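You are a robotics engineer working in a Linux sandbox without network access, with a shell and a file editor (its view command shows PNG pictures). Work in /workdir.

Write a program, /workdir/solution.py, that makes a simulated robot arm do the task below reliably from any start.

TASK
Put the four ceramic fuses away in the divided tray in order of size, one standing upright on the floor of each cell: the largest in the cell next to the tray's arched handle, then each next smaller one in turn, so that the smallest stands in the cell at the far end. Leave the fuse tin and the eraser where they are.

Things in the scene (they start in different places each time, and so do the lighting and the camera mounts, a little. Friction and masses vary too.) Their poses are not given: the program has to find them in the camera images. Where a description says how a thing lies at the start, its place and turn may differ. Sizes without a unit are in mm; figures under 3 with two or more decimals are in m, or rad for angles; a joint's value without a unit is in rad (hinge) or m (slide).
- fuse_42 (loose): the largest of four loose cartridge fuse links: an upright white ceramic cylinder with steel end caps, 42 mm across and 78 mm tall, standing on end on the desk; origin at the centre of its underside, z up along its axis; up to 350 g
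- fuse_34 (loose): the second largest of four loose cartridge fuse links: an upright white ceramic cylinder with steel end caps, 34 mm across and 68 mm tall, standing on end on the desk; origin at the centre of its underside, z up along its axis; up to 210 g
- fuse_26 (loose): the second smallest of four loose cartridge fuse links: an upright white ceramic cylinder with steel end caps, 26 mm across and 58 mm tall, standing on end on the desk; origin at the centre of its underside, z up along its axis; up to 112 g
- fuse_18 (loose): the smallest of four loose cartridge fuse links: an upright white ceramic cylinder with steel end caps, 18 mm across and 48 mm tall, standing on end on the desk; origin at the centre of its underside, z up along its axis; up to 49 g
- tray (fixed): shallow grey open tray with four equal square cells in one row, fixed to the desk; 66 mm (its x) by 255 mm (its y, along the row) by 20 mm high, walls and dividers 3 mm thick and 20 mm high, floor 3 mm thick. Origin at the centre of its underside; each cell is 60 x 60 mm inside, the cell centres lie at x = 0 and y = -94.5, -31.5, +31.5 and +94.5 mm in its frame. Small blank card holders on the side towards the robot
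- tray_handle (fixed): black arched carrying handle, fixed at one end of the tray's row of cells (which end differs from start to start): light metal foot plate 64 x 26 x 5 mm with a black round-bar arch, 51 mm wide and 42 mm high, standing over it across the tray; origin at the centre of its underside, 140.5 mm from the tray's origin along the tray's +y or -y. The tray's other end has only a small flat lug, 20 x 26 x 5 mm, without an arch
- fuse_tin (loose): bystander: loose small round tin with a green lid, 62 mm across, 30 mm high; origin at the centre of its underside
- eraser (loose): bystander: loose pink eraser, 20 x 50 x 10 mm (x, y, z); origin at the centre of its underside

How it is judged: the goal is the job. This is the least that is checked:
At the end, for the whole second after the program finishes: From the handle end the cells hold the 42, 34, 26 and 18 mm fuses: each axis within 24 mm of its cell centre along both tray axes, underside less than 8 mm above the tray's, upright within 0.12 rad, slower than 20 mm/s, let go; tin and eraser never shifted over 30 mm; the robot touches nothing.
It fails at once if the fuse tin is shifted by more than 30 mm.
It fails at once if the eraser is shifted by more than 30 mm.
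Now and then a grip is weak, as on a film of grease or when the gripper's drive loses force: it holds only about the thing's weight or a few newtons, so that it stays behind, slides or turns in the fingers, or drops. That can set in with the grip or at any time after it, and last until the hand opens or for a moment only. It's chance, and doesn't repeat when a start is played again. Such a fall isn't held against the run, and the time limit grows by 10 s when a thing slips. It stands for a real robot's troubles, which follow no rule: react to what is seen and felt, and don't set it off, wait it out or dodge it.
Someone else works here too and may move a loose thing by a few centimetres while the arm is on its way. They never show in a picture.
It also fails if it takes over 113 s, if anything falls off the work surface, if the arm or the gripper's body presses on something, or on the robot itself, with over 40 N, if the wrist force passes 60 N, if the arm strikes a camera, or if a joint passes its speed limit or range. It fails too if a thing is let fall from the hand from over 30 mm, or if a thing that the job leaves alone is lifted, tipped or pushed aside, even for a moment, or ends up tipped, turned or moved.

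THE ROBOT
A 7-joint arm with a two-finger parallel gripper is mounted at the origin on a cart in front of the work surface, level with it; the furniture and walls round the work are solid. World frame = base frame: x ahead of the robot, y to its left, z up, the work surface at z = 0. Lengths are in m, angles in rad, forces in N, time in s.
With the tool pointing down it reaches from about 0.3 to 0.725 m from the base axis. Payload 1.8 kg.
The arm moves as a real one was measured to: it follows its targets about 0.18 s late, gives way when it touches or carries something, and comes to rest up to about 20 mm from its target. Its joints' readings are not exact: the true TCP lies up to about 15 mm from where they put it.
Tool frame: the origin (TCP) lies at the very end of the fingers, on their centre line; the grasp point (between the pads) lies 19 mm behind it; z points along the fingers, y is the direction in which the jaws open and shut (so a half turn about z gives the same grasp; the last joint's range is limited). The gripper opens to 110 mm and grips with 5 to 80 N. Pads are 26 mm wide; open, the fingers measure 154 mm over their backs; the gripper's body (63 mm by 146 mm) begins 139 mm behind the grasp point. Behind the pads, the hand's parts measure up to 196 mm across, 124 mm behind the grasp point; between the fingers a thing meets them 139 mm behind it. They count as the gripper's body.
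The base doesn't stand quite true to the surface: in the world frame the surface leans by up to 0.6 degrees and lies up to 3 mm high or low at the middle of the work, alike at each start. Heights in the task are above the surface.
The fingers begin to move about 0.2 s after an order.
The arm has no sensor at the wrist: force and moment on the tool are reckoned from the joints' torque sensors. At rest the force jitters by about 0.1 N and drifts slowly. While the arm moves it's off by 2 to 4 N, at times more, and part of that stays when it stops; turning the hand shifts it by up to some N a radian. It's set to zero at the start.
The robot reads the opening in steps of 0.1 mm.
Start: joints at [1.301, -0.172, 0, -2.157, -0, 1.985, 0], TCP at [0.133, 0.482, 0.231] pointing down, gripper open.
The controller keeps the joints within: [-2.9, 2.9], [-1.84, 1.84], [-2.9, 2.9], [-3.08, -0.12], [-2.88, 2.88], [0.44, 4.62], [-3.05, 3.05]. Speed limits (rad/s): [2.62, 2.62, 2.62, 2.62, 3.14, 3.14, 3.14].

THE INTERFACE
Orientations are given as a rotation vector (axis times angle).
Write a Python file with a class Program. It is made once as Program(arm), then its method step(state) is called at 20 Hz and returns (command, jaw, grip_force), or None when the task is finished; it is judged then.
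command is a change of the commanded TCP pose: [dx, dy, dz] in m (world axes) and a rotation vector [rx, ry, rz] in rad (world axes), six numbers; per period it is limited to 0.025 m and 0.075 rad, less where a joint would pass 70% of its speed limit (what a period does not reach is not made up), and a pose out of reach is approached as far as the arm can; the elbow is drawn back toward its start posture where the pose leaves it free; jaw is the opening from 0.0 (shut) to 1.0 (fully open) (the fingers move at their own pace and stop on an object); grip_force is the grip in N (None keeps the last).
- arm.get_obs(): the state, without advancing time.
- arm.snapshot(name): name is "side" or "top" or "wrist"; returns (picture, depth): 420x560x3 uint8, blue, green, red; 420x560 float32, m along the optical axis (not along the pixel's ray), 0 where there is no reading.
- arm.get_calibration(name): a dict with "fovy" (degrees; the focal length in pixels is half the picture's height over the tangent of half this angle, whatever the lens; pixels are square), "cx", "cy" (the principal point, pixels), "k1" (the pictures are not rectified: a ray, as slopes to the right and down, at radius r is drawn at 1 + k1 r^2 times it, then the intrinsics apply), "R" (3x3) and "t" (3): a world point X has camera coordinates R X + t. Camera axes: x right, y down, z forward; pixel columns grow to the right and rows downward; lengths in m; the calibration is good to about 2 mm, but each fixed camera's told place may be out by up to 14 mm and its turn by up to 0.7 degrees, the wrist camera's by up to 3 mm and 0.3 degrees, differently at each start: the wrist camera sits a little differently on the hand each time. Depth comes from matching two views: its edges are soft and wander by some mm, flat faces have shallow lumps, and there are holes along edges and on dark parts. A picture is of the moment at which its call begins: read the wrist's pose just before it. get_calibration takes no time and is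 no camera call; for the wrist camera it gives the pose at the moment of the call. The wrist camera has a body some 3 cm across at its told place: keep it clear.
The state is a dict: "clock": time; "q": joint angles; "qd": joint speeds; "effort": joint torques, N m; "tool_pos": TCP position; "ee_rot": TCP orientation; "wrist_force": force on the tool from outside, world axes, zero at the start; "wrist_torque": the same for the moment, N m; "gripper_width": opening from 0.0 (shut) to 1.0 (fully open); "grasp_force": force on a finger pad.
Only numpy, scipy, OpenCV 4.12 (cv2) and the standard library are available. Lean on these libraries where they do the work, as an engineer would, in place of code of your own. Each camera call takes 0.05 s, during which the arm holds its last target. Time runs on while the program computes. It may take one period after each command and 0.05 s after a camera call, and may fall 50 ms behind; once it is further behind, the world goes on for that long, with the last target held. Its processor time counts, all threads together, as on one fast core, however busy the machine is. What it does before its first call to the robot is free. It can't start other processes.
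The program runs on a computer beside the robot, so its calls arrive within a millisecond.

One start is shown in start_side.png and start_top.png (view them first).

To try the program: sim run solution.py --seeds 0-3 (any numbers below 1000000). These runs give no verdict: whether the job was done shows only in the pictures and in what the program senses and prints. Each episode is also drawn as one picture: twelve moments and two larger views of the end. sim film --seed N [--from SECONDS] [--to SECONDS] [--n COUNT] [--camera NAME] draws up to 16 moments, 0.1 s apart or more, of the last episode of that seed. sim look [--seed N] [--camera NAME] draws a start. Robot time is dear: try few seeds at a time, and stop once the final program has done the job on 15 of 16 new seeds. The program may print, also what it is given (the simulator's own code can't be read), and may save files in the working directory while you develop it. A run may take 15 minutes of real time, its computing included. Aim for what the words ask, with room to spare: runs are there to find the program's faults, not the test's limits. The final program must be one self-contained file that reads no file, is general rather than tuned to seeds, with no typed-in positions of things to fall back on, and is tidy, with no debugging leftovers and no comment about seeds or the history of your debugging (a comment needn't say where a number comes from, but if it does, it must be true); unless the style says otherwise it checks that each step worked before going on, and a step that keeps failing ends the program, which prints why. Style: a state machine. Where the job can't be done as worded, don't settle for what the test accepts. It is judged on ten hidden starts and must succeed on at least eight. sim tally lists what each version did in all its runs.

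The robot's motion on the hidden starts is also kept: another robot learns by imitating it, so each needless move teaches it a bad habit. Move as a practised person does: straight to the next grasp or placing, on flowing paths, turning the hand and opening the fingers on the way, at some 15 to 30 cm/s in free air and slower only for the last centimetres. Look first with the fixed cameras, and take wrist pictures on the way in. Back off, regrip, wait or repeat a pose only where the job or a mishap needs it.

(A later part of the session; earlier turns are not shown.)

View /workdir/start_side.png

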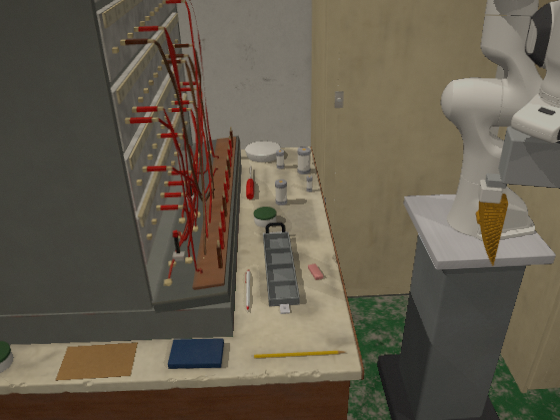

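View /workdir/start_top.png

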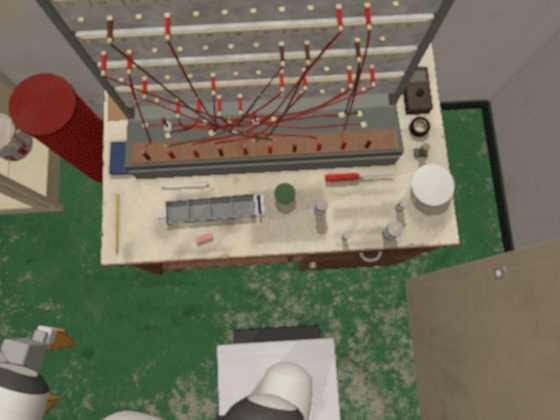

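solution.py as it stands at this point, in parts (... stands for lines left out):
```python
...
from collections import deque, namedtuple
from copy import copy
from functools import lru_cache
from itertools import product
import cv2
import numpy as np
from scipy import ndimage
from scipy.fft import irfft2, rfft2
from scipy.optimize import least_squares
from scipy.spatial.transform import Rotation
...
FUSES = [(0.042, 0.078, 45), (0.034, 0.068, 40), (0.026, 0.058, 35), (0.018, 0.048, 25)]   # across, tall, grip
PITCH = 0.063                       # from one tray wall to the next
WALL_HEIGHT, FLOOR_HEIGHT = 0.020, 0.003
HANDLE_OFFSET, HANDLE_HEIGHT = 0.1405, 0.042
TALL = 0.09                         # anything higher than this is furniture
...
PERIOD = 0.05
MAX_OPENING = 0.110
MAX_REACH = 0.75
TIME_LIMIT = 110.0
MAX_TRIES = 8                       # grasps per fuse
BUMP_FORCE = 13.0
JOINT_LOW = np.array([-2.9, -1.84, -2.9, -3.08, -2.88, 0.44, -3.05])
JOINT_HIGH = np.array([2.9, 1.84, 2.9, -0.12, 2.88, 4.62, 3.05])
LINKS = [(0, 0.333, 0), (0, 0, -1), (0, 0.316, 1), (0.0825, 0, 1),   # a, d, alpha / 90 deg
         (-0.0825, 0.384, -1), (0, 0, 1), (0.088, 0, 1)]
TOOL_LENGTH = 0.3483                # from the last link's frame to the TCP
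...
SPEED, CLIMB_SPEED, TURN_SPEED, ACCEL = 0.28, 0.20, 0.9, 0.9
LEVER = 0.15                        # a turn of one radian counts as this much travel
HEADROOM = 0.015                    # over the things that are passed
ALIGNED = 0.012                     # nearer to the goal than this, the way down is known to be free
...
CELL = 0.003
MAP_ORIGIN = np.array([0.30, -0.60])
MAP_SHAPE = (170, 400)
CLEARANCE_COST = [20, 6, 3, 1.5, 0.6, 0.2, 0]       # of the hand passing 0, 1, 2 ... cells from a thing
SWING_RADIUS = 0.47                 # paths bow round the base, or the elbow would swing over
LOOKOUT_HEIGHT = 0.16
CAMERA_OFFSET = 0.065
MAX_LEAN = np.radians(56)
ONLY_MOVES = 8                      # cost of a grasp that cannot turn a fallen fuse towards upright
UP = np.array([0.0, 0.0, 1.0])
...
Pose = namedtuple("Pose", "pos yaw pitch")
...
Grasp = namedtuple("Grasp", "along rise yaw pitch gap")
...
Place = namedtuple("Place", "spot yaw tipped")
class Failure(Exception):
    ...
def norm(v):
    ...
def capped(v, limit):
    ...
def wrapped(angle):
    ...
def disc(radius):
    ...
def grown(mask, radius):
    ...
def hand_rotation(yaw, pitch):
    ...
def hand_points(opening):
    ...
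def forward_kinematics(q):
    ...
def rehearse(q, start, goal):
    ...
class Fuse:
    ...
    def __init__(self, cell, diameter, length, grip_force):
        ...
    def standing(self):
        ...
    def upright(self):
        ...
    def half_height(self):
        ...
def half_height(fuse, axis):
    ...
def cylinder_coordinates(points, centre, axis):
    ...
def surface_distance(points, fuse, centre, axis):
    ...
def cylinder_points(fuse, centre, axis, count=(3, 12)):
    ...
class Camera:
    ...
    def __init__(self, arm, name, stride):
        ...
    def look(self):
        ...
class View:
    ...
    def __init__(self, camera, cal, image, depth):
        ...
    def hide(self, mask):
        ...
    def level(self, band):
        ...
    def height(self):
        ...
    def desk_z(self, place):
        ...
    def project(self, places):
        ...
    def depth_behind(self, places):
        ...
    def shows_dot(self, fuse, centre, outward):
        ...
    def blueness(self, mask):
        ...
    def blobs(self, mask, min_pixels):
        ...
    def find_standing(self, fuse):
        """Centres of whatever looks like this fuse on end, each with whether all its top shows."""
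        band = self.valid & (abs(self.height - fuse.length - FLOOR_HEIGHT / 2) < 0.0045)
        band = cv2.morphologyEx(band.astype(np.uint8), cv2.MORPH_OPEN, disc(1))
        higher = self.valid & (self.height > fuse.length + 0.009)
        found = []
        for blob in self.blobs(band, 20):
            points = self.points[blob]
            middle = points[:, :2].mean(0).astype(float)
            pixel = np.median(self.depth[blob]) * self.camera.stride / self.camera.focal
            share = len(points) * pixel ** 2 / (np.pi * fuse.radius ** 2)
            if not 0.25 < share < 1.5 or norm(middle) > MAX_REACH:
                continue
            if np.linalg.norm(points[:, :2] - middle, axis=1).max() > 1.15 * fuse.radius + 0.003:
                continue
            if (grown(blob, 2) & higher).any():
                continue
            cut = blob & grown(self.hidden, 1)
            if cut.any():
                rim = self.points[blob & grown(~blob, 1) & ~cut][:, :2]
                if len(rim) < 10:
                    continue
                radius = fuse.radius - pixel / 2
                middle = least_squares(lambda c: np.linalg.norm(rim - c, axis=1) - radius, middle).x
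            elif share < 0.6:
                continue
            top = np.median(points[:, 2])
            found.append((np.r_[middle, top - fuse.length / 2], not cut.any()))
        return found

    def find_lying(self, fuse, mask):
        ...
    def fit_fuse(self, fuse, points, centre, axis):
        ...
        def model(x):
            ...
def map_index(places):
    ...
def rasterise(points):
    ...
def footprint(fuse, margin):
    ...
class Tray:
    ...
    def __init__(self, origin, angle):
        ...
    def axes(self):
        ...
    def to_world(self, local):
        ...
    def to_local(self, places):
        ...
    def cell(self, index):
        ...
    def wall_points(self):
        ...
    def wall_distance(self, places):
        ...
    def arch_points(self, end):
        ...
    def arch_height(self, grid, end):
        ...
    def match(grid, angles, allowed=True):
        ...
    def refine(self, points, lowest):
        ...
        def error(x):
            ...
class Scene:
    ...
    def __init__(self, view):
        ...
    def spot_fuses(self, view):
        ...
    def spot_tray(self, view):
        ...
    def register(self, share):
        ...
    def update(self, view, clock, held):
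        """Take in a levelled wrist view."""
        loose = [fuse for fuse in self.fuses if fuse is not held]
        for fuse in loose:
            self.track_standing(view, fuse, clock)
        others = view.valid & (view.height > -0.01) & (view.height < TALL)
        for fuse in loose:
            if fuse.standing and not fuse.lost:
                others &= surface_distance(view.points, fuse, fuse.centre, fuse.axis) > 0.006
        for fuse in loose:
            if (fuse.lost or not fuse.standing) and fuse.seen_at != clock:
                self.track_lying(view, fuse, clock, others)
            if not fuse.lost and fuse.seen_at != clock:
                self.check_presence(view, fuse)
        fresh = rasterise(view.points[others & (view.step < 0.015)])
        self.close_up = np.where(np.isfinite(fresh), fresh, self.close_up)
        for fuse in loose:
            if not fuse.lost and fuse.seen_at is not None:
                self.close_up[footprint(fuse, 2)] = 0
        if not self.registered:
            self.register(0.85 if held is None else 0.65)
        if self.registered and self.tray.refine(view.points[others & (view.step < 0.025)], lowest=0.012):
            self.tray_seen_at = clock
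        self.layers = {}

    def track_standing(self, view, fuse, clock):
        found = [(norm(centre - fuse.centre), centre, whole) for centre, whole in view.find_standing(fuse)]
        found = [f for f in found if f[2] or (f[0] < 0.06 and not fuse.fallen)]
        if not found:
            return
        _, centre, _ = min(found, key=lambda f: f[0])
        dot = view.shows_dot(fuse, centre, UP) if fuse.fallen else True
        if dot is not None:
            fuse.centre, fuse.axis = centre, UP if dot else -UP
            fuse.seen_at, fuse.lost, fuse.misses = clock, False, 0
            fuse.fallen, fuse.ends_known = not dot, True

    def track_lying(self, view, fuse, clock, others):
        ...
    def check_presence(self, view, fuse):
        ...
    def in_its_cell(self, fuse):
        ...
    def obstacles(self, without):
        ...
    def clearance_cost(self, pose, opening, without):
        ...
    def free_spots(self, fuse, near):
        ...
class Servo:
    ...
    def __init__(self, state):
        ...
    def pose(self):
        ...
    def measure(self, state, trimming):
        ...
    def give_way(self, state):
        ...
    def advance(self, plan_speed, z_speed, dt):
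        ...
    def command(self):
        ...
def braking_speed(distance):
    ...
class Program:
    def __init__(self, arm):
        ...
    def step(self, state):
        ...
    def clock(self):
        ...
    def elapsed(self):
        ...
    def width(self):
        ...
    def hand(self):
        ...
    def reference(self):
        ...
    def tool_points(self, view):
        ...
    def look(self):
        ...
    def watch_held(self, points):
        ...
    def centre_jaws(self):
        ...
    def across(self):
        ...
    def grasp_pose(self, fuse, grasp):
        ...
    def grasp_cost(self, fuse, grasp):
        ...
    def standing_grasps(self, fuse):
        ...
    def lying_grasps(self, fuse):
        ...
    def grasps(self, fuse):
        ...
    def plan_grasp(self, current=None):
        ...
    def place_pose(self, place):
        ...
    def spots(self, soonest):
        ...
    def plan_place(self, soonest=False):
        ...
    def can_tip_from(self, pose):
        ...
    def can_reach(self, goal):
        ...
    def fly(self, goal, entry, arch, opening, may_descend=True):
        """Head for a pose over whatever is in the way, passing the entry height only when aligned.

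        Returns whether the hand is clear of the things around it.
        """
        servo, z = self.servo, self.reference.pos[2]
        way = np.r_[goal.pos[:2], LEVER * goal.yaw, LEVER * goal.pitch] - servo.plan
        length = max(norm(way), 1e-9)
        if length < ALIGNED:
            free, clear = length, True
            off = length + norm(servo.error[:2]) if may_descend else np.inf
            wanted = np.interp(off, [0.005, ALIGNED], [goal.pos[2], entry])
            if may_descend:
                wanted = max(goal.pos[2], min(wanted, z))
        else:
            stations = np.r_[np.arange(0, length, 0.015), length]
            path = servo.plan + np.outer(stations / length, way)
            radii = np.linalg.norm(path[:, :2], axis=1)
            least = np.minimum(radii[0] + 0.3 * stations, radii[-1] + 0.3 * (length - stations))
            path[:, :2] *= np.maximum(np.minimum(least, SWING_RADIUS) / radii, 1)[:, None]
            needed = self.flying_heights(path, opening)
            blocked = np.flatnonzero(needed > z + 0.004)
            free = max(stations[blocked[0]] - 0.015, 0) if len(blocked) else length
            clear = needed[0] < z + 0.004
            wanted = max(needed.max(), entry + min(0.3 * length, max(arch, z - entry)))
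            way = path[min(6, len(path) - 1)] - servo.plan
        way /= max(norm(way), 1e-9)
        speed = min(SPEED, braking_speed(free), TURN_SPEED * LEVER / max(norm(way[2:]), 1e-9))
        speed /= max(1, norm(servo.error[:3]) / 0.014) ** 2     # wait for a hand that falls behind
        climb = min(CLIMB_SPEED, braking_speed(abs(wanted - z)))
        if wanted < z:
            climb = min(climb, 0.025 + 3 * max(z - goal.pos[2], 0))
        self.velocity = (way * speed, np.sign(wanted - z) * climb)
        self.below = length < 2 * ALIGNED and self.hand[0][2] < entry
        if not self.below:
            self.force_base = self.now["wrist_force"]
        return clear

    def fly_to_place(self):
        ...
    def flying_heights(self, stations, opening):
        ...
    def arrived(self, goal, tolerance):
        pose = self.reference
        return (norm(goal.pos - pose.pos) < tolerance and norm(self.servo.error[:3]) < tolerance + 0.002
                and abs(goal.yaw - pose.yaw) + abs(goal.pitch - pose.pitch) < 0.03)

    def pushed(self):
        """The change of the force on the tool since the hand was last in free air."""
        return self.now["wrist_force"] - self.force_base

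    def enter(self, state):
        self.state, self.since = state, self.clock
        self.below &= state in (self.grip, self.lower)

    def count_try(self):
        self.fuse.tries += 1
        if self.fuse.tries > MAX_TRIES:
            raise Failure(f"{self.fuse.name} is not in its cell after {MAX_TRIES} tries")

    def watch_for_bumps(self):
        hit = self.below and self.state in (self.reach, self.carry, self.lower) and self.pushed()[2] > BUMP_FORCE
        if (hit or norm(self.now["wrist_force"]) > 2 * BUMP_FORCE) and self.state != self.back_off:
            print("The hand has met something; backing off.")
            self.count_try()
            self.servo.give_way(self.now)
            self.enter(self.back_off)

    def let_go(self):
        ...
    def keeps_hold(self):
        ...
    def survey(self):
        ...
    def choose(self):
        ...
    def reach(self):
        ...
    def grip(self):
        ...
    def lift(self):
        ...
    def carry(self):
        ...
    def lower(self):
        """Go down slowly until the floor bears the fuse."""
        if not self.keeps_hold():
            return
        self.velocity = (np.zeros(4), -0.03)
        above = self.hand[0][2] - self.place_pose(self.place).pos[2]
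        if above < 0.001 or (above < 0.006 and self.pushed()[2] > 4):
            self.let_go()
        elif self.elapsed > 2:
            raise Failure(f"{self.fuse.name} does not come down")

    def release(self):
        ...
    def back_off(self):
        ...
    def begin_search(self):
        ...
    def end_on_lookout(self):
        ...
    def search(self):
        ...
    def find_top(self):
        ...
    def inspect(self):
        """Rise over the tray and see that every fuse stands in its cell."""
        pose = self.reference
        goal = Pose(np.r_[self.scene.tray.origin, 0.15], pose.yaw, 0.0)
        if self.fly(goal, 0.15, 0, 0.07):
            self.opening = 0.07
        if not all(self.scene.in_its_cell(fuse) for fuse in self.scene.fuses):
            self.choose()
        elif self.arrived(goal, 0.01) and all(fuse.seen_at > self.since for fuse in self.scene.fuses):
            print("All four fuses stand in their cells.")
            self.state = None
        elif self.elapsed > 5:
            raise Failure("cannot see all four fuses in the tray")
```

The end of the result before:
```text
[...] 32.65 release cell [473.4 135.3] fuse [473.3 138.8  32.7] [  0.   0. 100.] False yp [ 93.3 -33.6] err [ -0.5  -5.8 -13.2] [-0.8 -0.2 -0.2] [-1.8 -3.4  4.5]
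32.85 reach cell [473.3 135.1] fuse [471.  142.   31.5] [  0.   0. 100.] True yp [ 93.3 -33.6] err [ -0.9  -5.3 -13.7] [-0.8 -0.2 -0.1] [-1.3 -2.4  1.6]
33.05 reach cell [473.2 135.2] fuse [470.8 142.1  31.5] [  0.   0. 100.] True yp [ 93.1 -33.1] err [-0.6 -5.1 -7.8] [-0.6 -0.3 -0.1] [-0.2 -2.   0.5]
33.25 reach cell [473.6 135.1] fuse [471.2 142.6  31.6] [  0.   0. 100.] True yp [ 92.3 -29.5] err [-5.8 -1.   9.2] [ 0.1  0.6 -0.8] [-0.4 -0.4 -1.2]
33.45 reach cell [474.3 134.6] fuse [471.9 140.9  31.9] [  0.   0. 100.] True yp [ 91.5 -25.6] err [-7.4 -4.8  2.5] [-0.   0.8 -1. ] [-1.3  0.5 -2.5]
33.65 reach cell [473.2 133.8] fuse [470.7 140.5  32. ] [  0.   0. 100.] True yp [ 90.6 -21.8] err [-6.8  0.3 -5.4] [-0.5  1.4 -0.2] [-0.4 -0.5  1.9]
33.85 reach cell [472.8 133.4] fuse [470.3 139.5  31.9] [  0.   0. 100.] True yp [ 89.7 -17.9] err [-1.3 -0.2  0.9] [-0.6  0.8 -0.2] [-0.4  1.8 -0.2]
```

```bash
cd /workdir; python3 - <<'E'
exec(open('dev/ed.py').read())
rep("""        found = [f for f in found if f[2] or (f[0] < 0.06 and not fuse.fallen)]
        if not found:
            return
        _, centre, _ = min(found, key=lambda f: f[0])
""","""        if not found:
            return
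        centre = min(found, key=lambda centre: norm(centre - fuse.centre))
""")
rep("""        found = [(norm(centre - fuse.centre), centre, whole) for centre, whole in view.find_standing(fuse)]
""","""        neighbours = [other for other in loose if other is not fuse and other.seen_at and not other.fallen]
        found = [centre for centre, whole in view.find_standing(fuse) if whole or (
            not fuse.fallen and norm(centre - fuse.centre) < 0.06
            and all(norm((centre - other.centre)[:2]) > fuse.radius + other.radius for other in neighbours))]
""")
rep("def track_standing(self, view, fuse, clock):","def track_standing(self, view, fuse, clock, loose):")
rep("self.track_standing(view, fuse, clock)","self.track_standing(view, fuse, clock, loose)")
rep("if (grown(blob, 2) & higher).any():","if points[:, 2].std() > 0.002 or (grown(blob, 2) & higher).any():")
rep("climb = min(climb, 0.025 + 3 * max(z - goal.pos[2], 0))","climb = min(climb, 0.02 + (2.8 if abs(goal.pitch) < 0.15 else 1.6) * max(z - goal.pos[2], 0))")
rep("np.zeros(4), -0.03)","np.zeros(4), -0.022)")
rep("""        hit = self.below and self.state in (self.reach, self.carry, self.lower) and self.pushed()[2] > BUMP_FORCE
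        if (hit or norm(self.now["wrist_force"]) > 2 * BUMP_FORCE) and self.state != self.back_off:
""","""        if self.state == self.back_off or (self.held is not None and self.below and self.height_to_go() < 0.006):
            return
        hit = self.below and self.state != self.grip and self.pushed()[2] > BUMP_FORCE
        if hit or norm(self.now["wrist_force"]) > 2.5 * BUMP_FORCE:
""")
rep("""    def count_try(self):""",'''    def height_to_go(self):
        """The air under the held fuse at its place."""
        return self.hand[0][2] - self.place_pose(self.place).pos[2]

    def count_try(self):''')
rep("above = self.hand[0][2] - self.place_pose(self.place).pos[2]","above = self.height_to_go()")
rep("goal = Pose(np.r_[self.scene.tray.origin, 0.15], pose.yaw, 0.0)","goal = Pose(np.r_[self.scene.tray.origin, 0.15], self.across, 0.0)")
rep("""        pose = self.reference
        goal = Pose(np.r_[self.scene.tray""","""        goal = Pose(np.r_[self.scene.tray""")
save()
E
cat -n solution.py | sed -n '1,62p;520,700p'
```

```bash
cd /workdir; sed -n '700,1000p' solution.py
```

```bash
cd /workdir; sed -n '1000,$p' solution.py; awk 'length>120' solution.py | wc -l
```

```text
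     1	"""Stand four fuses in the cells of a tray, the largest next to the handle.
     2	
     3	The top camera gives a first map of the desk. Wrist pictures taken on the move correct it in
     4	the frame of the arm's own readings, so that the errors of those readings cancel. Places are
     5	(x, y, height above the desk). A state machine (class Program) does the job:
     6	
     7	    survey -> choose -> reach -> grip -> carry -> lower -> release -> choose ... -> inspect
     8	
     9	with a search state for a fuse that has been dropped or is not where it was thought to be.
    10	"""
    11	from collections import deque, namedtuple
    12	from copy import copy
    13	from functools import lru_cache
    14	from itertools import product
    15	
    16	import cv2
    17	import numpy as np
    18	from scipy import ndimage
    19	from scipy.fft import irfft2, rfft2
    20	from scipy.optimize import least_squares
    21	from scipy.spatial.transform import Rotation
    22	
    23	# The things.
    24	FUSES = [(0.042, 0.078, 45), (0.034, 0.068, 40), (0.026, 0.058, 35), (0.018, 0.048, 25)]   # across, tall, grip
    25	PITCH = 0.063                       # from one tray wall to the next
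    26	WALL_HEIGHT, FLOOR_HEIGHT = 0.020, 0.003
    27	HANDLE_OFFSET, HANDLE_HEIGHT = 0.1405, 0.042
    28	TALL = 0.09                         # anything higher than this is furniture
    29	
    30	# The robot.
    31	PERIOD = 0.05
    32	MAX_OPENING = 0.110
    33	MAX_REACH = 0.75
    34	TIME_LIMIT = 110.0
    35	MAX_TRIES = 8                       # grasps per fuse
    36	BUMP_FORCE = 13.0
    37	JOINT_LOW = np.array([-2.9, -1.84, -2.9, -3.08, -2.88, 0.44, -3.05])
    38	JOINT_HIGH = np.array([2.9, 1.84, 2.9, -0.12, 2.88, 4.62, 3.05])
    39	LINKS = [(0, 0.333, 0), (0, 0, -1), (0, 0.316, 1), (0.0825, 0, 1),   # a, d, alpha / 90 deg
    40	         (-0.0825, 0.384, -1), (0, 0, 1), (0.088, 0, 1)]
    41	TOOL_LENGTH = 0.3483                # from the last link's frame to the TCP
    42	
    43	# Motion.
    44	SPEED, CLIMB_SPEED, TURN_SPEED, ACCEL = 0.28, 0.20, 0.9, 0.9
    45	LEVER = 0.15                        # a turn of one radian counts as this much travel
    46	HEADROOM = 0.015                    # over the things that are passed
    47	ALIGNED = 0.012                     # nearer to the goal than this, the way down is known to be free
    48	
    49	# The height map covers the arm's workspace.
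    50	CELL = 0.003
    51	MAP_ORIGIN = np.array([0.30, -0.60])
    52	MAP_SHAPE = (170, 400)
    53	CLEARANCE_COST = [20, 6, 3, 1.5, 0.6, 0.2, 0]       # of the hand passing 0, 1, 2 ... cells from a thing
    54	
    55	SWING_RADIUS = 0.47                 # paths bow round the base, or the elbow would swing over
    56	LOOKOUT_HEIGHT = 0.16
    57	CAMERA_OFFSET = 0.065
    58	
    59	MAX_LEAN = np.radians(56)
    60	ONLY_MOVES = 8                      # cost of a grasp that cannot turn a fallen fuse towards upright
    61	
    62	UP = np.array([0.0, 0.0, 1.0])
   520	        if abs(ahead - behind) < 0.01:
   521	            raise Failure("cannot tell at which end of the tray the handle is")
   522	        if behind > ahead:
   523	            self.tray.angle += np.pi
   524	
   525	    def register(self, share):
   526	        """Once the wrist camera has seen most of the tray, shift the top camera's map to fit."""
   527	        if grown(np.isfinite(self.close_up), 2)[map_index(self.tray.wall_points())].mean() < share:
   528	            return
   529	        allowed = np.zeros(MAP_SHAPE, np.uint8)
   530	        allowed[map_index(self.tray.origin)] = 1
   531	        tray = Tray.match(self.close_up, self.tray.angle + np.radians([-1.5, 0, 1.5]), grown(allowed, 15))
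   532	        if tray is None:
   533	            return
   534	        shift = tray.origin - self.tray.origin
   535	        cells = np.rint(shift / CELL).astype(int)
   536	        self.overview, self.desk = (ndimage.shift(grid, cells, order=0) for grid in (self.overview, self.desk))
   537	        for fuse in self.fuses:
   538	            if fuse.seen_at is None:
   539	                fuse.centre[:2] += shift
   540	        self.tray, self.registered = tray, True
   541	
   542	    def update(self, view, clock, held):
   543	        """Take in a levelled wrist view."""
   544	        loose = [fuse for fuse in self.fuses if fuse is not held]
   545	        for fuse in loose:
   546	            self.track_standing(view, fuse, clock, loose)
   547	        others = view.valid & (view.height > -0.01) & (view.height < TALL)
   548	        for fuse in loose:
   549	            if fuse.standing and not fuse.lost:
   550	                others &= surface_distance(view.points, fuse, fuse.centre, fuse.axis) > 0.006
   551	        for fuse in loose:
   552	            if (fuse.lost or not fuse.standing) and fuse.seen_at != clock:
   553	                self.track_lying(view, fuse, clock, others)
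   554	            if not fuse.lost and fuse.seen_at != clock:
   555	                self.check_presence(view, fuse)
   556	        fresh = rasterise(view.points[others & (view.step < 0.015)])
   557	        self.close_up = np.where(np.isfinite(fresh), fresh, self.close_up)
   558	        for fuse in loose:
   559	            if not fuse.lost and fuse.seen_at is not None:
   560	                self.close_up[footprint(fuse, 2)] = 0
   561	        if not self.registered:
   562	            self.register(0.85 if held is None else 0.65)
   563	        if self.registered and self.tray.refine(view.points[others & (view.step < 0.025)], lowest=0.012):
   564	            self.tray_seen_at = clock
   565	        self.layers = {}
   566	
   567	    def track_standing(self, view, fuse, clock, loose):
   568	        neighbours = [other for other in loose if other is not fuse and other.seen_at and not other.fallen]
   569	        found = [centre for centre, whole in view.find_standing(fuse) if whole or (
   570	            not fuse.fallen and norm(centre - fuse.centre) < 0.06
   571	            and all(norm((centre - other.centre)[:2]) > fuse.radius + other.radius for other in neighbours))]
   572	        if not found:
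   573	            return
   574	        centre = min(found, key=lambda centre: norm(centre - fuse.centre))
   575	        dot = view.shows_dot(fuse, centre, UP) if fuse.fallen else True
   576	        if dot is not None:
   577	            fuse.centre, fuse.axis = centre, UP if dot else -UP
   578	            fuse.seen_at, fuse.lost, fuse.misses = clock, False, 0
   579	            fuse.fallen, fuse.ends_known = not dot, True
   580	
   581	    def track_lying(self, view, fuse, clock, others):
   582	        """Look among the points that stand out from the first map and from the tray's walls."""
   583	        mask = others & (view.height > 0.008) & (view.step < 0.02)
   584	        points = view.points[mask]
   585	        background = cv2.dilate(self.overview, disc(2))[map_index(points)]
   586	        over_tray = (abs(self.tray.to_local(points)) < [0.5 * PITCH + 0.012, 2 * PITCH + 0.003]).all(1)
   587	        background[over_tray] = np.where(self.tray.wall_distance(points[over_tray]) < 0.005, WALL_HEIGHT - 0.003, 0)
   588	        background[grown(self.overview > TALL, 4)[map_index(points)]] = TALL
   589	        wanted = fuse.lost or np.linalg.norm(points - fuse.centre, axis=1) < 0.1
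   590	        mask[mask] = (points[:, 2] > background + 0.005) & wanted
   591	        found = view.find_lying(fuse, cv2.morphologyEx(mask.astype(np.uint8), cv2.MORPH_OPEN, disc(1)))
   592	        if found is not None and self.overview[map_index(found[0])] < TALL:
   593	            centre, axis = found
   594	            if fuse.lost or abs(axis @ fuse.axis) < 0.8:
   595	                fuse.ends_known = False
   596	            fuse.centre, fuse.axis = centre, axis if axis @ fuse.axis >= 0 else -axis
   597	            fuse.seen_at, fuse.lost, fuse.fallen, fuse.misses = clock, False, True, 0
   598	        for outward in (fuse.axis, -fuse.axis):
   599	            dot = None if fuse.lost or fuse.ends_known else view.shows_dot(fuse, fuse.centre, outward)
   600	            if dot is not None:
   601	                fuse.axis, fuse.ends_known = outward if dot else -outward, True
   602	
   603	    def check_presence(self, view, fuse):
   604	        """A fuse is lost when the camera keeps seeing through the place where it should be."""
   605	        crest = fuse.centre + UP * (fuse.length / 2 - 0.003 if fuse.standing else 0)
   606	        if fuse.seen_at is not None and view.depth_behind(crest)[0] > 0.005:
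   607	            fuse.misses += 1
   608	            if fuse.misses >= 3:
   609	                fuse.lost = fuse.fallen = True
   610	
   611	    def in_its_cell(self, fuse):
   612	        offset = self.tray.to_local(fuse.centre) - self.tray.to_local(self.tray.cell(fuse.cell))
   613	        return (not fuse.lost and fuse.upright and abs(offset).max() < 0.022
   614	                and fuse.centre[2] - fuse.length / 2 < FLOOR_HEIGHT + 0.004)
   615	
   616	    def obstacles(self, without):
   617	        """Height maps of all but one fuse, with everything widened by 0, 1, 2 ... cells."""
   618	        if without not in self.layers:
   619	            known = np.isfinite(self.close_up) & (self.overview < TALL)
   620	            grid = np.where(known, self.close_up, self.overview)
   621	            grid[grid < 0.004] = 0
   622	            walls = map_index(self.tray.wall_points())
   623	            grid[walls] = np.maximum(grid[walls], WALL_HEIGHT)
   624	            grid[map_index(self.tray.arch_points(1))] = HANDLE_HEIGHT
   625	            for fuse in self.fuses:
   626	                if fuse is not without:
   627	                    under = footprint(fuse, 0)
   628	                    grid[under] = np.maximum(grid[under], fuse.centre[2] + fuse.half_height)
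   629	            layers = [grid]
   630	            for i in range(len(CLEARANCE_COST) - 1):
   631	                layers.append(cv2.dilate(layers[-1], np.ones((3, 3)) if i % 2 else disc(1)))
   632	            self.layers[without] = np.array(layers)
   633	        return self.layers[without]
   634	
   635	    def clearance_cost(self, pose, opening, without):
   636	        """What it costs that the hand, lowered to this pose, comes near other things."""
   637	        points, air = hand_points(opening)
   638	        points = pose.pos + points @ hand_rotation(pose.yaw, pose.pitch).T
   639	        rows, columns = map_index(points)
   640	        overlap = (self.obstacles(without)[:, rows, columns] - points[:, 2] + air).max(1)
   641	        if overlap[0] > 0:
   642	            return 2 * CLEARANCE_COST[0] + 2000 * overlap[0] if overlap[0] < 0.005 else np.inf
   643	        return CLEARANCE_COST[(overlap <= 0).sum() - 1]
   644	
   645	    def free_spots(self, fuse, near):
   646	        """Bare patches of desk, away from its edge, on which the fuse could stand; the nearest first."""
   647	        bare = (self.obstacles(fuse)[0] == 0) & ~grown(self.desk == 0, 8)
   648	        corners = self.tray.to_world(PITCH * np.array([[-0.5, -2], [0.5, -2], [0.5, 2], [-0.5, 2]]))
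   649	        bare = cv2.fillConvexPoly(bare.astype(np.uint8), np.int32(np.c_[map_index(corners)[::-1]]), 0)
   650	        room = cv2.distanceTransform(bare, cv2.DIST_L2, 5) * CELL
   651	        spots = np.vstack([near[:2], MAP_ORIGIN + 4 * CELL * np.argwhere(room[::4, ::4])])
   652	        spots = spots[(room[map_index(spots)] > fuse.radius + 0.012) & (np.linalg.norm(spots, axis=1) < MAX_REACH - 0.08)]
   653	        chosen = []
   654	        while len(spots):
   655	            chosen.append(spots[np.linalg.norm(spots - near[:2], axis=1).argmin()])
   656	            spots = spots[np.linalg.norm(spots - chosen[-1], axis=1) > 0.035]
   657	        return chosen
   658	
   659	
   660	class Servo:
   661	    """Moves a smooth reference pose and trims the commands so that the hand follows it."""
   662	
   663	    def __init__(self, state):
   664	        self.command_pos = np.array(state["tool_pos"], float)
   665	        self.command_rot = Rotation.from_rotvec(state["ee_rot"])
   666	        yaw, pitch, _ = self.command_rot.as_euler("ZYX")
   667	        self.plan = np.r_[self.command_pos[:2], LEVER * yaw, LEVER * pitch]    # all but the height
   668	        self.z = self.command_pos[2]
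   669	        self.plan_speed, self.z_speed = np.zeros(4), 0.0
   670	        self.history = deque(maxlen=10)
   671	        self.expected = np.r_[self.plan, self.z]
   672	        self.error, self.offset, self.trim = np.zeros((3, 6))
   673	        self.clock = state["clock"]
   674	
   675	    @property
   676	    def pose(self):
   677	        return Pose(np.r_[self.plan[:2], self.z], *(self.plan[2:] / LEVER))
   678	
   679	    def measure(self, state, trimming):
   680	        """Compare the hand's pose with where the reference was a lag ago."""
   681	        elapsed, self.clock = state["clock"] - self.clock, state["clock"]
   682	        self.history.append(np.r_[self.clock, self.plan, self.z])
   683	        times, *tracks = np.array(self.history).T
   684	        delayed = np.array([np.interp(self.clock - 0.13, times, track) for track in tracks])
   685	        self.expected += (delayed - self.expected) * elapsed / (elapsed + 0.06)
   686	        rot = Rotation.from_matrix(hand_rotation(*(self.expected[2:4] / LEVER)))
   687	        self.error = np.r_[self.expected[[0, 1, 4]] - state["tool_pos"],
   688	                           (rot * Rotation.from_rotvec(state["ee_rot"]).inv()).as_rotvec()]
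   689	        if trimming:
   690	            ahead = np.r_[self.plan, self.z] - self.expected
   691	            calm = 1 / (1 + (np.array([norm(ahead[:2]), ahead[4], norm(ahead[2:4])]) / 0.015) ** 2)
   692	            gain = np.repeat([2.5, 2.5, 1.5] * calm, [2, 1, 3]) * min(elapsed, 0.1)
   693	            limit = np.repeat([0.1, 0.3], 3)
   694	            self.offset = np.clip(self.offset + gain * self.error, -limit, limit)
   695	            self.trim = self.offset + 0.4 * np.clip(self.error, -limit, limit)
   696	
   697	    def give_way(self, state):
   698	        """Stop, and take the reference back to where the hand is."""
   699	        self.plan[:2], self.z = state["tool_pos"][:2], state["tool_pos"][2]
   700	        self.plan_speed, self.z_speed = np.zeros(4), 0.0
```

```text
        self.plan_speed, self.z_speed = np.zeros(4), 0.0
        self.expected = np.r_[self.plan, self.z]
        self.history.clear()
        self.offset[:3] = self.trim[:3] = np.clip(self.offset[:3], [-0.01, -0.01, 0], 0.01)

    def advance(self, plan_speed, z_speed, dt):
        self.plan_speed += capped(plan_speed - self.plan_speed, 1.6 * ACCEL * dt)
        self.z_speed += np.clip(z_speed - self.z_speed, -1.6 * ACCEL * dt, 1.6 * ACCEL * dt)
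        self.plan = self.plan + self.plan_speed * dt
        self.z += self.z_speed * dt

    def command(self):
        pose = self.pose
        # Shoulder and elbow lag more than the base, so outward and upward motion is given a lead.
        outward = pose.pos[:2] / norm(pose.pos[:2])
        lead = 0.05 * np.r_[outward * (outward @ self.plan_speed[:2]), self.z_speed]
        move = capped(pose.pos + lead + self.trim[:3] - self.command_pos, 0.0248)
        rot = Rotation.from_rotvec(self.trim[3:]) * Rotation.from_matrix(hand_rotation(pose.yaw, pose.pitch))
        turn = capped((rot * self.command_rot.inv()).as_rotvec(), 0.074)
        self.command_pos += move
        self.command_rot = Rotation.from_rotvec(turn) * self.command_rot
        return np.r_[move, turn]


def braking_speed(distance):
    """The speed from which the reference comes softly to rest within a distance."""
    return np.sqrt(2 * ACCEL * distance + 0.09 ** 2) - 0.09


class Program:
    def __init__(self, arm):
        self.arm = arm
        self.top, self.wrist = Camera(arm, "top", 1), Camera(arm, "wrist", 2)
        self.now = arm.get_obs()
        self.servo = Servo(self.now)
        self.scene = None
        self.desk_z = 0.0               # the desk's height under the hand, in the arm's frame
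        self.jaw_centre = 0.0           # where the wrist camera puts the middle of the jaws
        self.opening = MAX_OPENING
        self.fuse = self.grasp = self.place = self.route = None
        self.held = None                # centre and axis of the held fuse in the tool frame
        self.gripped_top = None         # where its top was when it was gripped
        self.slid = 0.0                 # how far the top has moved from there
        self.slack_since = None         # since when the pads' force has been low
        self.rescuing = False           # whether it is being set down because the grip is failing
        self.awkward = self.planned_cost = 0.0      # of the grasp, and of its clearance when planned
        self.below = False              # whether the hand is on its last way down
        self.force_base = np.zeros(3)
        self.next_look, self.looked, self.dt = np.inf, False, PERIOD
        self.velocity = None
        self.state, self.since = self.survey, self.now["clock"]

    def step(self, state):
        self.now = state
        self.servo.measure(state, trimming=self.state not in (self.grip, self.lower, self.release, self.back_off))
        self.velocity = (np.zeros(4), 0.0)
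        try:
            if self.clock > TIME_LIMIT:
                raise Failure("out of time")
            self.looked = self.clock >= self.next_look
            if self.looked:
                self.look()
            # A picture costs a period; its share of the way is spread over two commands.
            self.dt = PERIOD * (1.5 if self.looked or self.clock + PERIOD >= self.next_look else 1)
            self.watch_for_bumps()
            self.state()
        except Failure as reason:
            print(f"Stopped: {reason}.")
            return None
        if self.state is None:
            return None
        self.servo.advance(*self.velocity, self.dt)
        return self.servo.command(), min(self.opening / MAX_OPENING, 1.0), self.fuse.grip_force

    # What the robot senses.

    @property
    def clock(self):
        return self.now["clock"]

    @property
    def elapsed(self):
        return self.clock - self.since

    @property
    def width(self):
        return self.now["gripper_width"] * MAX_OPENING

    @property
    def hand(self):
        """The TCP's place and the tool's rotation, as measured."""
        return self.now["tool_pos"] - UP * self.desk_z, Rotation.from_rotvec(self.now["ee_rot"]).as_matrix()

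    @property
    def reference(self):
        pose = self.servo.pose
        return pose._replace(pos=pose.pos - UP * self.desk_z)

    def tool_points(self, view):
        rot = self.hand[1]
        return cv2.transform(view.points, np.c_[rot.T, -rot.T @ self.now["tool_pos"] - [0, self.jaw_centre, 0]])

    def look(self):
        """Take a wrist picture and bring the held fuse and the scene up to date."""
        self.next_look = self.clock + (0.14 if self.state == self.lift or self.slid > 0.002 else 0.19)
        view = self.wrist.look()
        local = self.tool_points(view)
        x, y, z = abs(local[..., 0]), abs(local[..., 1]), local[..., 2]
        beyond = y - self.width / 2
        own = (x < 0.018) & (z < 0.003) & (beyond > -0.002) & (beyond < 0.01 - 0.5 * z)
        own |= view.depth < 0.13
        if self.held is not None:
            self.watch_held(local[view.valid])
            own |= surface_distance(local, self.fuse, *self.held) < 0.006
        view.hide(own & view.valid)
        if view.level(band=0.0015):
            self.desk_z = float(view.desk_z(self.now["tool_pos"]))
            self.scene.update(view, self.clock, self.fuse if self.held is not None else None)

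    def watch_held(self, points):
        """Follow the top face of the held fuse, which shows how it slides or turns in the fingers."""
        fuse, (centre, axis) = self.fuse, self.held
        if axis[2] > -0.4:
            return
        points = points[abs(points[:, 1]) < 0.5 * fuse.radius]
        along, radial = cylinder_coordinates(points, centre, axis)
        near = (radial < fuse.radius + 0.01) & (along < fuse.length / 2 + 0.015) & (along > -fuse.length / 2)
        if near.sum() < 20:
            return
        face = points[near & (along > np.percentile(along[near], 90) - 0.4 * fuse.radius)]
        dx, dz, x, z = cv2.fitLine(np.float32(face[:, ::2]), cv2.DIST_WELSCH, 0.001, 1e-4, 1e-2).ravel()
        normal = np.array([dz, 0, -dx], float) * np.sign(dz * axis[0] - dx * axis[2])
        face = points[near & (abs((points - [x, 0, z]) @ normal) < 0.0015)]
        if len(face) < 15 or normal @ axis < 0.9 or not 1.4 < np.ptp(face[:, ::2] @ [dx, dz]) / fuse.radius < 2.6:
            return
        top = face.mean(0) * [1, 0, 1]
        if self.gripped_top is None:
            self.gripped_top = top
        self.slid = norm(top - self.gripped_top)
        if self.slid > 0.003 and normal @ axis < np.cos(0.1) and normal[2] < -0.85:
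            axis = normal
        self.held = (top - axis * fuse.length / 2, axis)

    def centre_jaws(self):
        """Measure the wrist camera's sideways error against the inner faces of the fingers."""
        view = self.wrist.look()
        x, y, z = self.tool_points(view)[view.valid].T
        inner = (abs(x) < 0.008) & (z > -0.1) & (z < -0.02) & (abs(abs(y) - self.width / 2) < 0.006)
        if min((inner & (y > 0)).sum(), (inner & (y < 0)).sum()) > 30:
            self.jaw_centre = (np.median(y[inner & (y > 0)]) + np.median(y[inner & (y < 0)])) / 2

    # Planning.

    @property
    def across(self):
        """The hand's yaw at which the jaws open across the tray's row."""
        return np.pi / 2 + wrapped(2 * self.scene.tray.angle) / 2

    def grasp_pose(self, fuse, grasp):
        pos = fuse.centre + grasp.along * fuse.axis + grasp.rise * UP
        pos = pos - self.jaw_centre * hand_rotation(grasp.yaw, grasp.pitch)[:, 1]
        return Pose(pos, grasp.yaw, grasp.pitch)

    def grasp_cost(self, fuse, grasp):
        return self.scene.clearance_cost(self.grasp_pose(fuse, grasp), 2 * fuse.radius + grasp.gap, self.fuse)

    def standing_grasps(self, fuse):
        """Grasps from above, with a cost for awkwardness; a leaning hand can tip an upturned fuse."""
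        along = (max(0.024, fuse.length - 0.042) - fuse.length / 2) * fuse.axis[2]
        turns = [(yaw, 0.6 * abs(yaw - self.across)) for yaw in self.across + np.radians(np.arange(-150, 46, 7.5))]
        if norm(self.reference.pos[:2] - fuse.centre[:2]) < ALIGNED:
            turns.append((self.reference.yaw, -1))
        leans = [(0, 0)] if fuse.upright else [(np.pi / 4, 0), (-np.pi / 4, 0), (0, ONLY_MOVES)]
        for (yaw, askew), (pitch, idle), (gap, narrow) in product(turns, leans, ((0.036, 0), (0.022, 0.7))):
            yield Grasp(along if pitch == 0 else -0.1 * fuse.length, 0, yaw, pitch, gap), askew + idle + narrow

    def lying_grasps(self, fuse):
        """Grasps with the hand leaning towards the fuse's top; enough lean lets it be stood up."""
        bearing = np.arctan2(fuse.centre[1], fuse.centre[0])
        heading = np.arctan2(fuse.axis[1], fuse.axis[0])
        depths, gaps = ((0.012, 0), (0.005, 1)), ((0.03, 0), (0.02, 0.5), (0.012, 1.5))
        for side, lean in product((1, -1), np.radians([45, 35, 55, 20, 0])):
            yaw = bearing + wrapped(heading - bearing + (side < 0) * np.pi)
            off_axis = np.pi / 2 - np.arcsin(fuse.axis[2]) - lean
            if off_axis < MAX_LEAN:
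                awkward, shares = 0.5 * abs(lean - off_axis), ((0.2, 0), (0.32, 0.5), (0.1, 1))
            else:
                awkward, shares = ONLY_MOVES + lean, ((0, 0), (0.25, 0.5), (-0.25, 0.5))
            for (share, off_centre), (depth, shallow), (gap, narrow) in product(shares, depths, gaps):
                along = share * fuse.length
                lowest = 0.002 + 0.013 * np.sin(lean) - (fuse.centre + along * fuse.axis)[2]
                rise = max(-depth * np.cos(lean), lowest)
                grasp = Grasp(along + rise * np.tan(lean), rise, yaw, side * lean, gap)
                yield grasp, awkward + off_centre + shallow + narrow

    def grasps(self, fuse):
        return self.standing_grasps(fuse) if fuse.standing else self.lying_grasps(fuse)

    def plan_grasp(self, current=None):
        """Take the cheapest grasp within reach; the current one is kept unless clearly beaten."""
        fuse, yaw = self.fuse, (current or self.reference).yaw
        options = [(awkward + self.grasp_cost(fuse, grasp) + 0.4 * abs(grasp.yaw - yaw), awkward, grasp)
                   for grasp, awkward in self.grasps(fuse)]
        if current:
            options.append((self.awkward + self.grasp_cost(fuse, current) - 1, self.awkward, current))
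        out_of_reach = set()
        for cost, awkward, grasp in sorted(options):
            if np.isfinite(cost) and (grasp.yaw, grasp.pitch) not in out_of_reach:
                if grasp is current or self.can_reach(self.grasp_pose(fuse, grasp)):
                    self.grasp, self.awkward, self.planned_cost = grasp, awkward, self.grasp_cost(fuse, grasp)
                    return
                out_of_reach.add((grasp.yaw, grasp.pitch))
        raise Failure(f"there is no room to grasp {fuse.name}")

    def place_pose(self, place):
        """The hand's pose that sets the held fuse down."""
        centre, axis = self.held
        pitch = -np.arctan2(axis[0], -axis[2])          # at this pitch the fuse is upright
        pitch = np.clip(pitch - place.tipped * np.copysign(np.pi / 2, pitch), -MAX_LEAN - 0.05, MAX_LEAN + 0.05)
        rot = hand_rotation(place.yaw, pitch)
        spot, height = place.spot, half_height(self.fuse, rot @ axis)
        if spot is None:
            spot, height = self.scene.tray.cell(self.fuse.cell), height + FLOOR_HEIGHT
        return Pose(np.r_[spot, height] - rot @ (centre + [0, self.jaw_centre, 0]), place.yaw, pitch)

    def spots(self, soonest):
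        """The fuse's cell if it can be stood there as it is held, then bare desk to regrip it on."""
        fuse, scene = self.fuse, self.scene
        off_axis = np.arccos(-self.held[1][2])
        cell = scene.tray.cell(fuse.cell)
        stop = self.servo.plan[:2] + 0.17 * self.servo.plan_speed[:2]
        taken = any(other is not fuse and norm(other.centre[:2] - cell) < 0.045 for other in scene.fuses)
        if off_axis < MAX_LEAN + 0.05 and not taken and not (soonest and norm(cell - stop) > 0.1):
            yield None, 0
        if soonest and fuse.upright and norm(stop - fuse.centre[:2]) < 0.03:
            yield fuse.centre[:2], 0
        for tipped in range(3):
            if abs(off_axis - tipped * np.pi / 2) < MAX_LEAN + 0.05:
                for spot in scene.free_spots(fuse, stop)[:30]:
                    yield spot, tipped

    def plan_place(self, soonest=False):
        start, opening = self.reference, 2 * self.fuse.radius + 0.018
        for spot, tipped in self.spots(soonest):
            options = []
            for yaw in np.r_[start.yaw, self.across + np.radians(np.arange(-195, 46, 15))]:
                pose = self.place_pose(Place(spot, yaw, tipped))
                cost = 0.4 * abs(yaw - start.yaw) + self.scene.clearance_cost(
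                    pose._replace(pos=pose.pos + 0.003 * UP), opening, self.fuse)
                if spot is None:
                    cost += 0.6 * abs(yaw - self.across)
                elif tipped == 1:       # along the desk, where the hand has room to lean
                    cost += 2 * abs(np.sin(yaw - self.across))
                options.append((cost, yaw, pose))
            for cost, yaw, pose in sorted(options, key=lambda option: option[0]):
                if cost < (4 if spot is None and abs(pose.pitch) > 0.15 else 10) and self.can_reach(pose):
                    if not tipped or self.can_tip_from(pose):
                        self.place = Place(spot, yaw, tipped)
                        return
        raise Failure(f"there is no room to set {self.fuse.name} down")

    def can_tip_from(self, pose):
        """Whether the held fuse, set down with this pose, could then be taken with a leaning hand."""
        rot = hand_rotation(pose.yaw, pose.pitch)
        fuse = copy(self.fuse)
        fuse.centre, fuse.axis = pose.pos + rot @ self.held[0], rot @ self.held[1]
        if self.scene.obstacles(self.fuse)[0][footprint(fuse, 3)].any():
            return False
        return any(awkward < 0.3 and self.grasp_cost(fuse, grasp) < 2 and self.can_reach(self.grasp_pose(fuse, grasp))
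                   for grasp, awkward in self.grasps(fuse))

    def can_reach(self, goal):
        if abs(goal.pitch) < 0.15:
            return abs(goal.yaw - np.arctan2(goal.pos[1], goal.pos[0])) < 2.6
        return rehearse(self.now["q"], self.reference, goal)

    # Moving.

    def fly(self, goal, entry, arch, opening, may_descend=True):
        """Head for a pose over whatever is in the way, passing the entry height only when aligned.

        Returns whether the hand is clear of the things around it.
        """
        servo, z = self.servo, self.reference.pos[2]
        way = np.r_[goal.pos[:2], LEVER * goal.yaw, LEVER * goal.pitch] - servo.plan
        length = max(norm(way), 1e-9)
        if length < ALIGNED:
            free, clear = length, True
            off = length + norm(servo.error[:2]) if may_descend else np.inf
            wanted = np.interp(off, [0.005, ALIGNED], [goal.pos[2], entry])
            if may_descend:
                wanted = max(goal.pos[2], min(wanted, z))
        else:
            stations = np.r_[np.arange(0, length, 0.015), length]
            path = servo.plan + np.outer(stations / length, way)
            radii = np.linalg.norm(path[:, :2], axis=1)
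            least = np.minimum(radii[0] + 0.3 * stations, radii[-1] + 0.3 * (length - stations))
            path[:, :2] *= np.maximum(np.minimum(least, SWING_RADIUS) / radii, 1)[:, None]
            needed = self.flying_heights(path, opening)
            blocked = np.flatnonzero(needed > z + 0.004)
            free = max(stations[blocked[0]] - 0.015, 0) if len(blocked) else length
```

```text
            free = max(stations[blocked[0]] - 0.015, 0) if len(blocked) else length
            clear = needed[0] < z + 0.004
            wanted = max(needed.max(), entry + min(0.3 * length, max(arch, z - entry)))
            way = path[min(6, len(path) - 1)] - servo.plan
        way /= max(norm(way), 1e-9)
        speed = min(SPEED, braking_speed(free), TURN_SPEED * LEVER / max(norm(way[2:]), 1e-9))
        speed /= max(1, norm(servo.error[:3]) / 0.014) ** 2     # wait for a hand that falls behind
        climb = min(CLIMB_SPEED, braking_speed(abs(wanted - z)))
        if wanted < z:
            climb = min(climb, 0.02 + (2.8 if abs(goal.pitch) < 0.15 else 1.6) * max(z - goal.pos[2], 0))
        self.velocity = (way * speed, np.sign(wanted - z) * climb)
        self.below = length < 2 * ALIGNED and self.hand[0][2] < entry
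        if not self.below:
            self.force_base = self.now["wrist_force"]
        return clear

    def fly_to_place(self):
        goal = self.place_pose(self.place)
        into_tray = self.place.spot is None
        entry = goal.pos[2] + (WALL_HEIGHT - FLOOR_HEIGHT) * into_tray + HEADROOM
        sighted = not into_tray or self.clock - self.scene.tray_seen_at < 2
        self.fly(goal, entry, 0.02, 2 * self.fuse.radius, sighted)
        return goal

    def flying_heights(self, stations, opening):
        """The least height of the TCP at each station of a path."""
        points = hand_points(opening)[0]
        if self.held is not None:
            points = np.vstack([points, cylinder_points(self.fuse, *self.held)])
        points = points @ hand_rotation(*(stations[:, 2:].T / LEVER)).transpose(0, 2, 1)
        layers = self.scene.obstacles(self.fuse if self.held is not None else None)
        under = layers[4][map_index(points[..., :2] + stations[:, None, :2])]
        return np.minimum((under - points[..., 2]).max(1) + HEADROOM, 0.22)

    def arrived(self, goal, tolerance):
        pose = self.reference
        return (norm(goal.pos - pose.pos) < tolerance and norm(self.servo.error[:3]) < tolerance + 0.002
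                and abs(goal.yaw - pose.yaw) + abs(goal.pitch - pose.pitch) < 0.03)

    def pushed(self):
        """The change of the force on the tool since the hand was last in free air."""
        return self.now["wrist_force"] - self.force_base

    def enter(self, state):
        self.state, self.since = state, self.clock
        self.below &= state in (self.grip, self.lower)

    def height_to_go(self):
        """The air under the held fuse at its place."""
        return self.hand[0][2] - self.place_pose(self.place).pos[2]

    def count_try(self):
        self.fuse.tries += 1
        if self.fuse.tries > MAX_TRIES:
            raise Failure(f"{self.fuse.name} is not in its cell after {MAX_TRIES} tries")

    def watch_for_bumps(self):
        if self.state == self.back_off or (self.held is not None and self.below and self.height_to_go() < 0.006):
            return
        hit = self.below and self.state != self.grip and self.pushed()[2] > BUMP_FORCE
        if hit or norm(self.now["wrist_force"]) > 2.5 * BUMP_FORCE:
            print("The hand has met something; backing off.")
            self.count_try()
            self.servo.give_way(self.now)
            self.enter(self.back_off)

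    def let_go(self):
        """Leave the held fuse where it is and open the fingers a little."""
        pos, rot = self.hand
        centre, axis = self.held
        fuse = self.fuse
        fuse.centre, fuse.axis = pos + rot @ (centre + [0, self.jaw_centre, 0]), rot @ axis
        if fuse.axis[2] > 0.98:
            fuse.axis, fuse.fallen = UP, False
        fuse.misses = 0
        self.held, self.slid, self.scene.layers = None, 0.0, {}
        self.opening = 2 * fuse.radius + 0.018
        self.enter(self.release)

    def keeps_hold(self):
        """React to a failing grip. False if the fuse has left the hand."""
        fuse = self.fuse
        if self.width < 0.9 * fuse.radius:
            print(f"Dropped {fuse.name}.")
            self.let_go()
            fuse.centre[2], fuse.axis = fuse.length / 2, UP
            fuse.lost = fuse.fallen = True
            return False
        if self.now["grasp_force"] > 0.4 * fuse.grip_force:
            self.slack_since = None
        elif self.slack_since is None:
            self.slack_since = self.clock
        slack = self.slack_since is not None and self.clock - self.slack_since > 0.08
        if self.state == self.lower or not (slack or self.slid > 0.004):
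            return True
        pos, rot = self.hand
        centre, axis = self.held
        if self.looked and self.slid > 0.004 and (pos + rot @ centre)[2] - half_height(fuse, rot @ axis) < 0.004:
            print(f"The fingers slid off {fuse.name}; gripping again.")
            self.let_go()
            return False
        if not self.rescuing:
            print(f"The grip on {fuse.name} is failing; setting it down.")
            self.rescuing = True
            self.plan_place(soonest=True)
            self.enter(self.carry)
        return True

    # The states.

    def survey(self):
        self.scene = Scene(self.top.look())
        self.centre_jaws()
        self.next_look = self.clock + 0.8
        self.choose()

    def choose(self):
        """Go for the largest fuse that is not yet in its cell."""
        waiting = [fuse for fuse in self.scene.fuses if not self.scene.in_its_cell(fuse)]
        if not waiting:
            self.enter(self.inspect)
            return
        in_tray = [f for f in waiting if not f.lost and norm(self.scene.tray.to_local(f.centre) / [0.05, 0.14]) < 1]
        self.fuse = fuse = ([f for f in waiting if f.lost] + in_tray + waiting)[0]
        if fuse.lost or not fuse.ends_known:
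            self.begin_search()
            return
        self.plan_grasp()
        self.enter(self.reach)

    def reach(self):
        """Fly to the fuse and lower the open fingers round it, following it in the pictures."""
        fuse = self.fuse
        if fuse.lost or not fuse.ends_known:
            self.begin_search()
            return
        if self.looked and not self.below and self.grasp_cost(fuse, self.grasp) > self.planned_cost + 1:
            self.plan_grasp(self.grasp)
        goal = self.grasp_pose(self.fuse, self.grasp)
        entry = fuse.centre[2] + fuse.half_height + 0.02
        fresh = fuse.seen_at is not None and self.clock - fuse.seen_at < (0.6 if fuse.upright else 4)
        opening = 2 * fuse.radius + self.grasp.gap
        if not self.scene.registered and fuse.seen_at is None:
            opening = MAX_OPENING
        if self.fly(goal, entry, 0.04, max(opening, self.opening), fresh or self.below):
            self.opening = opening
        off = self.hand[0] - goal.pos
        if fuse.standing:
            ready = self.arrived(goal, 0.003)
        else:       # the fingertips go down to the desk, and may touch it
            ready = self.arrived(goal, 0.005) and norm(off[:2]) < 0.003 and (
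                off[2] < 0.001 or self.pushed()[2] > 5)
        if ready:
            self.count_try()
            self.opening = 0.0
            self.enter(self.grip)
        elif self.elapsed > 9 or (not (fresh or self.below) and norm(off[:2]) < 0.003):
            self.count_try()
            fuse.lost = fuse.fallen = True

    def grip(self):
        """Close the fingers and check by their opening and force that they hold the fuse."""
        fuse = self.fuse
        goal = self.grasp_pose(self.fuse, self.grasp)
        self.fly(goal, goal.pos[2], 0, self.opening)
        self.next_look = self.clock + 0.1
        diameter = 2 * fuse.radius
        if 0.6 * diameter < self.width < diameter + 0.003 and self.now["grasp_force"] > 0.7 * fuse.grip_force:
            pos, rot = self.hand
            axis = rot.T @ fuse.axis * [1, 0, 1]
            self.held = (rot.T @ (fuse.centre - pos) * [1, 0, 1], axis / norm(axis))
            self.gripped_top, self.slid, self.slack_since, self.rescuing = None, 0.0, None, False
            self.next_look = self.clock
            self.plan_place()
            self.enter(self.lift)
        elif self.width < 0.5 * diameter or self.elapsed > 1.0:
            print(f"No firm hold on {fuse.name}; gripping again.")
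            self.opening = diameter + self.grasp.gap
            self.enter(self.release)

    def lift(self):
        """Go straight up until a picture has shown that the fuse comes along."""
        if not self.keeps_hold() or self.rescuing:
            return
        self.fly_to_place()
        start = self.grasp_pose(self.fuse, self.grasp).pos[2]
        if self.looked and self.hand[0][2] > start + 0.006:
            self.enter(self.carry)
        elif self.elapsed > 2:
            raise Failure(f"cannot lift {self.fuse.name}")
        else:
            least = braking_speed(max(start + 0.025 - self.reference.pos[2], 0))
            self.velocity = (np.zeros(4), max(self.velocity[1], least))

    def carry(self):
        """Fly the fuse to its place and bring it down to just above the floor."""
        if not self.keeps_hold():
            return
        if self.arrived(self.fly_to_place(), 0.006):
            self.enter(self.lower)
        elif self.elapsed > 12:
            raise Failure(f"cannot bring {self.fuse.name} to its place")

    def lower(self):
        """Go down slowly until the floor bears the fuse."""
        if not self.keeps_hold():
            return
        self.velocity = (np.zeros(4), -0.022)
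        above = self.height_to_go()
        if above < 0.001 or (above < 0.006 and self.pushed()[2] > 4):
            self.let_go()
        elif self.elapsed > 2:
            raise Failure(f"{self.fuse.name} does not come down")

    def release(self):
        if self.width > self.opening - 0.008:
            self.choose()
        elif self.elapsed > 2:
            raise Failure("the fingers do not open")

    def back_off(self):
        """Rise from whatever the hand has met, then plan afresh."""
        self.velocity = (np.zeros(4), 0.08)
        if self.elapsed > 0.5 and self.held is None:
            self.opening = max(self.opening, self.width)
            self.choose()
        elif self.elapsed > 0.5:
            self.plan_place()
            self.enter(self.carry)

    def begin_search(self):
        """Look where the fuse was last known to be, then along the desk."""
        desk = MAP_ORIGIN + CELL * np.argwhere((self.scene.desk > 0) & (self.scene.overview < TALL))
        x = np.median(desk[abs(desk[:, 1]) < 0.3, 0])
        low, high = desk[:, 1].min() + 0.12, desk[:, 1].max() - 0.16
        first = np.clip(self.fuse.centre[1] - 0.05, low, high)
        stops = [first] + sorted([low, high], key=lambda y: abs(y - first))
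        self.route = [Pose(np.array([x, y, LOOKOUT_HEIGHT]), np.pi / 2, 0.0) for y in stops]
        self.enter(self.search)

    def end_on_lookout(self):
        """A pose from which the wrist camera sees an end face of the lying fuse past the fingers."""
        fuse, options = self.fuse, []
        for outward in (fuse.axis, -fuse.axis):
            heading = np.arctan2(outward[1], outward[0])
            eye = fuse.centre[:2] + (0.15 + fuse.length / 2) * outward[:2] / norm(outward[:2])
            for yaw in wrapped(heading + np.radians([0, 90, -90]) - np.pi / 4) + np.pi / 4:
                pos = eye - CAMERA_OFFSET * np.array([np.cos(yaw), np.sin(yaw)])
                pose = Pose(np.r_[pos, 0.12], yaw, 0.0)
                if outward[2] > -0.05 and 0.33 < norm(pos) < 0.68 and abs(yaw - np.arctan2(pos[1], pos[0])) < 2.5:
                    cost = self.scene.clearance_cost(pose, MAX_OPENING, fuse)
                    options.append((cost + abs(yaw - self.reference.yaw), pose))
        return [pose for cost, pose in sorted(options, key=lambda o: o[0]) if np.isfinite(cost)][:3]

    def search(self):
        """Visit the lookouts until the fuse has been found and its top end is known."""
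        fuse = self.fuse
        if not fuse.lost and fuse.ends_known:
            self.choose()
            return
        if not fuse.lost and self.state == self.search:
            self.route = self.end_on_lookout()
            self.enter(self.find_top)
            return
        if not self.route:
            raise Failure(f"cannot find {fuse.name}" if fuse.lost else f"cannot see which end of {fuse.name} is its top")
        goal = self.route[0]
        if self.fly(goal, goal.pos[2], 0, MAX_OPENING):
            self.opening = MAX_OPENING
        if not self.arrived(goal, 0.01):
            self.since = self.clock
        elif self.elapsed > 0.4:
            self.route.pop(0)

    def find_top(self):
        if self.fuse.lost:
            self.begin_search()
        else:
            self.search()

    def inspect(self):
        """Rise over the tray and see that every fuse stands in its cell."""
        goal = Pose(np.r_[self.scene.tray.origin, 0.15], self.across, 0.0)
        if self.fly(goal, 0.15, 0, 0.07):
            self.opening = 0.07
        if not all(self.scene.in_its_cell(fuse) for fuse in self.scene.fuses):
            self.choose()
        elif self.arrived(goal, 0.01) and all(fuse.seen_at > self.since for fuse in self.scene.fuses):
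            print("All four fuses stand in their cells.")
            self.state = None
        elif self.elapsed > 5:
            raise Failure("cannot see all four fuses in the tray")
2
```

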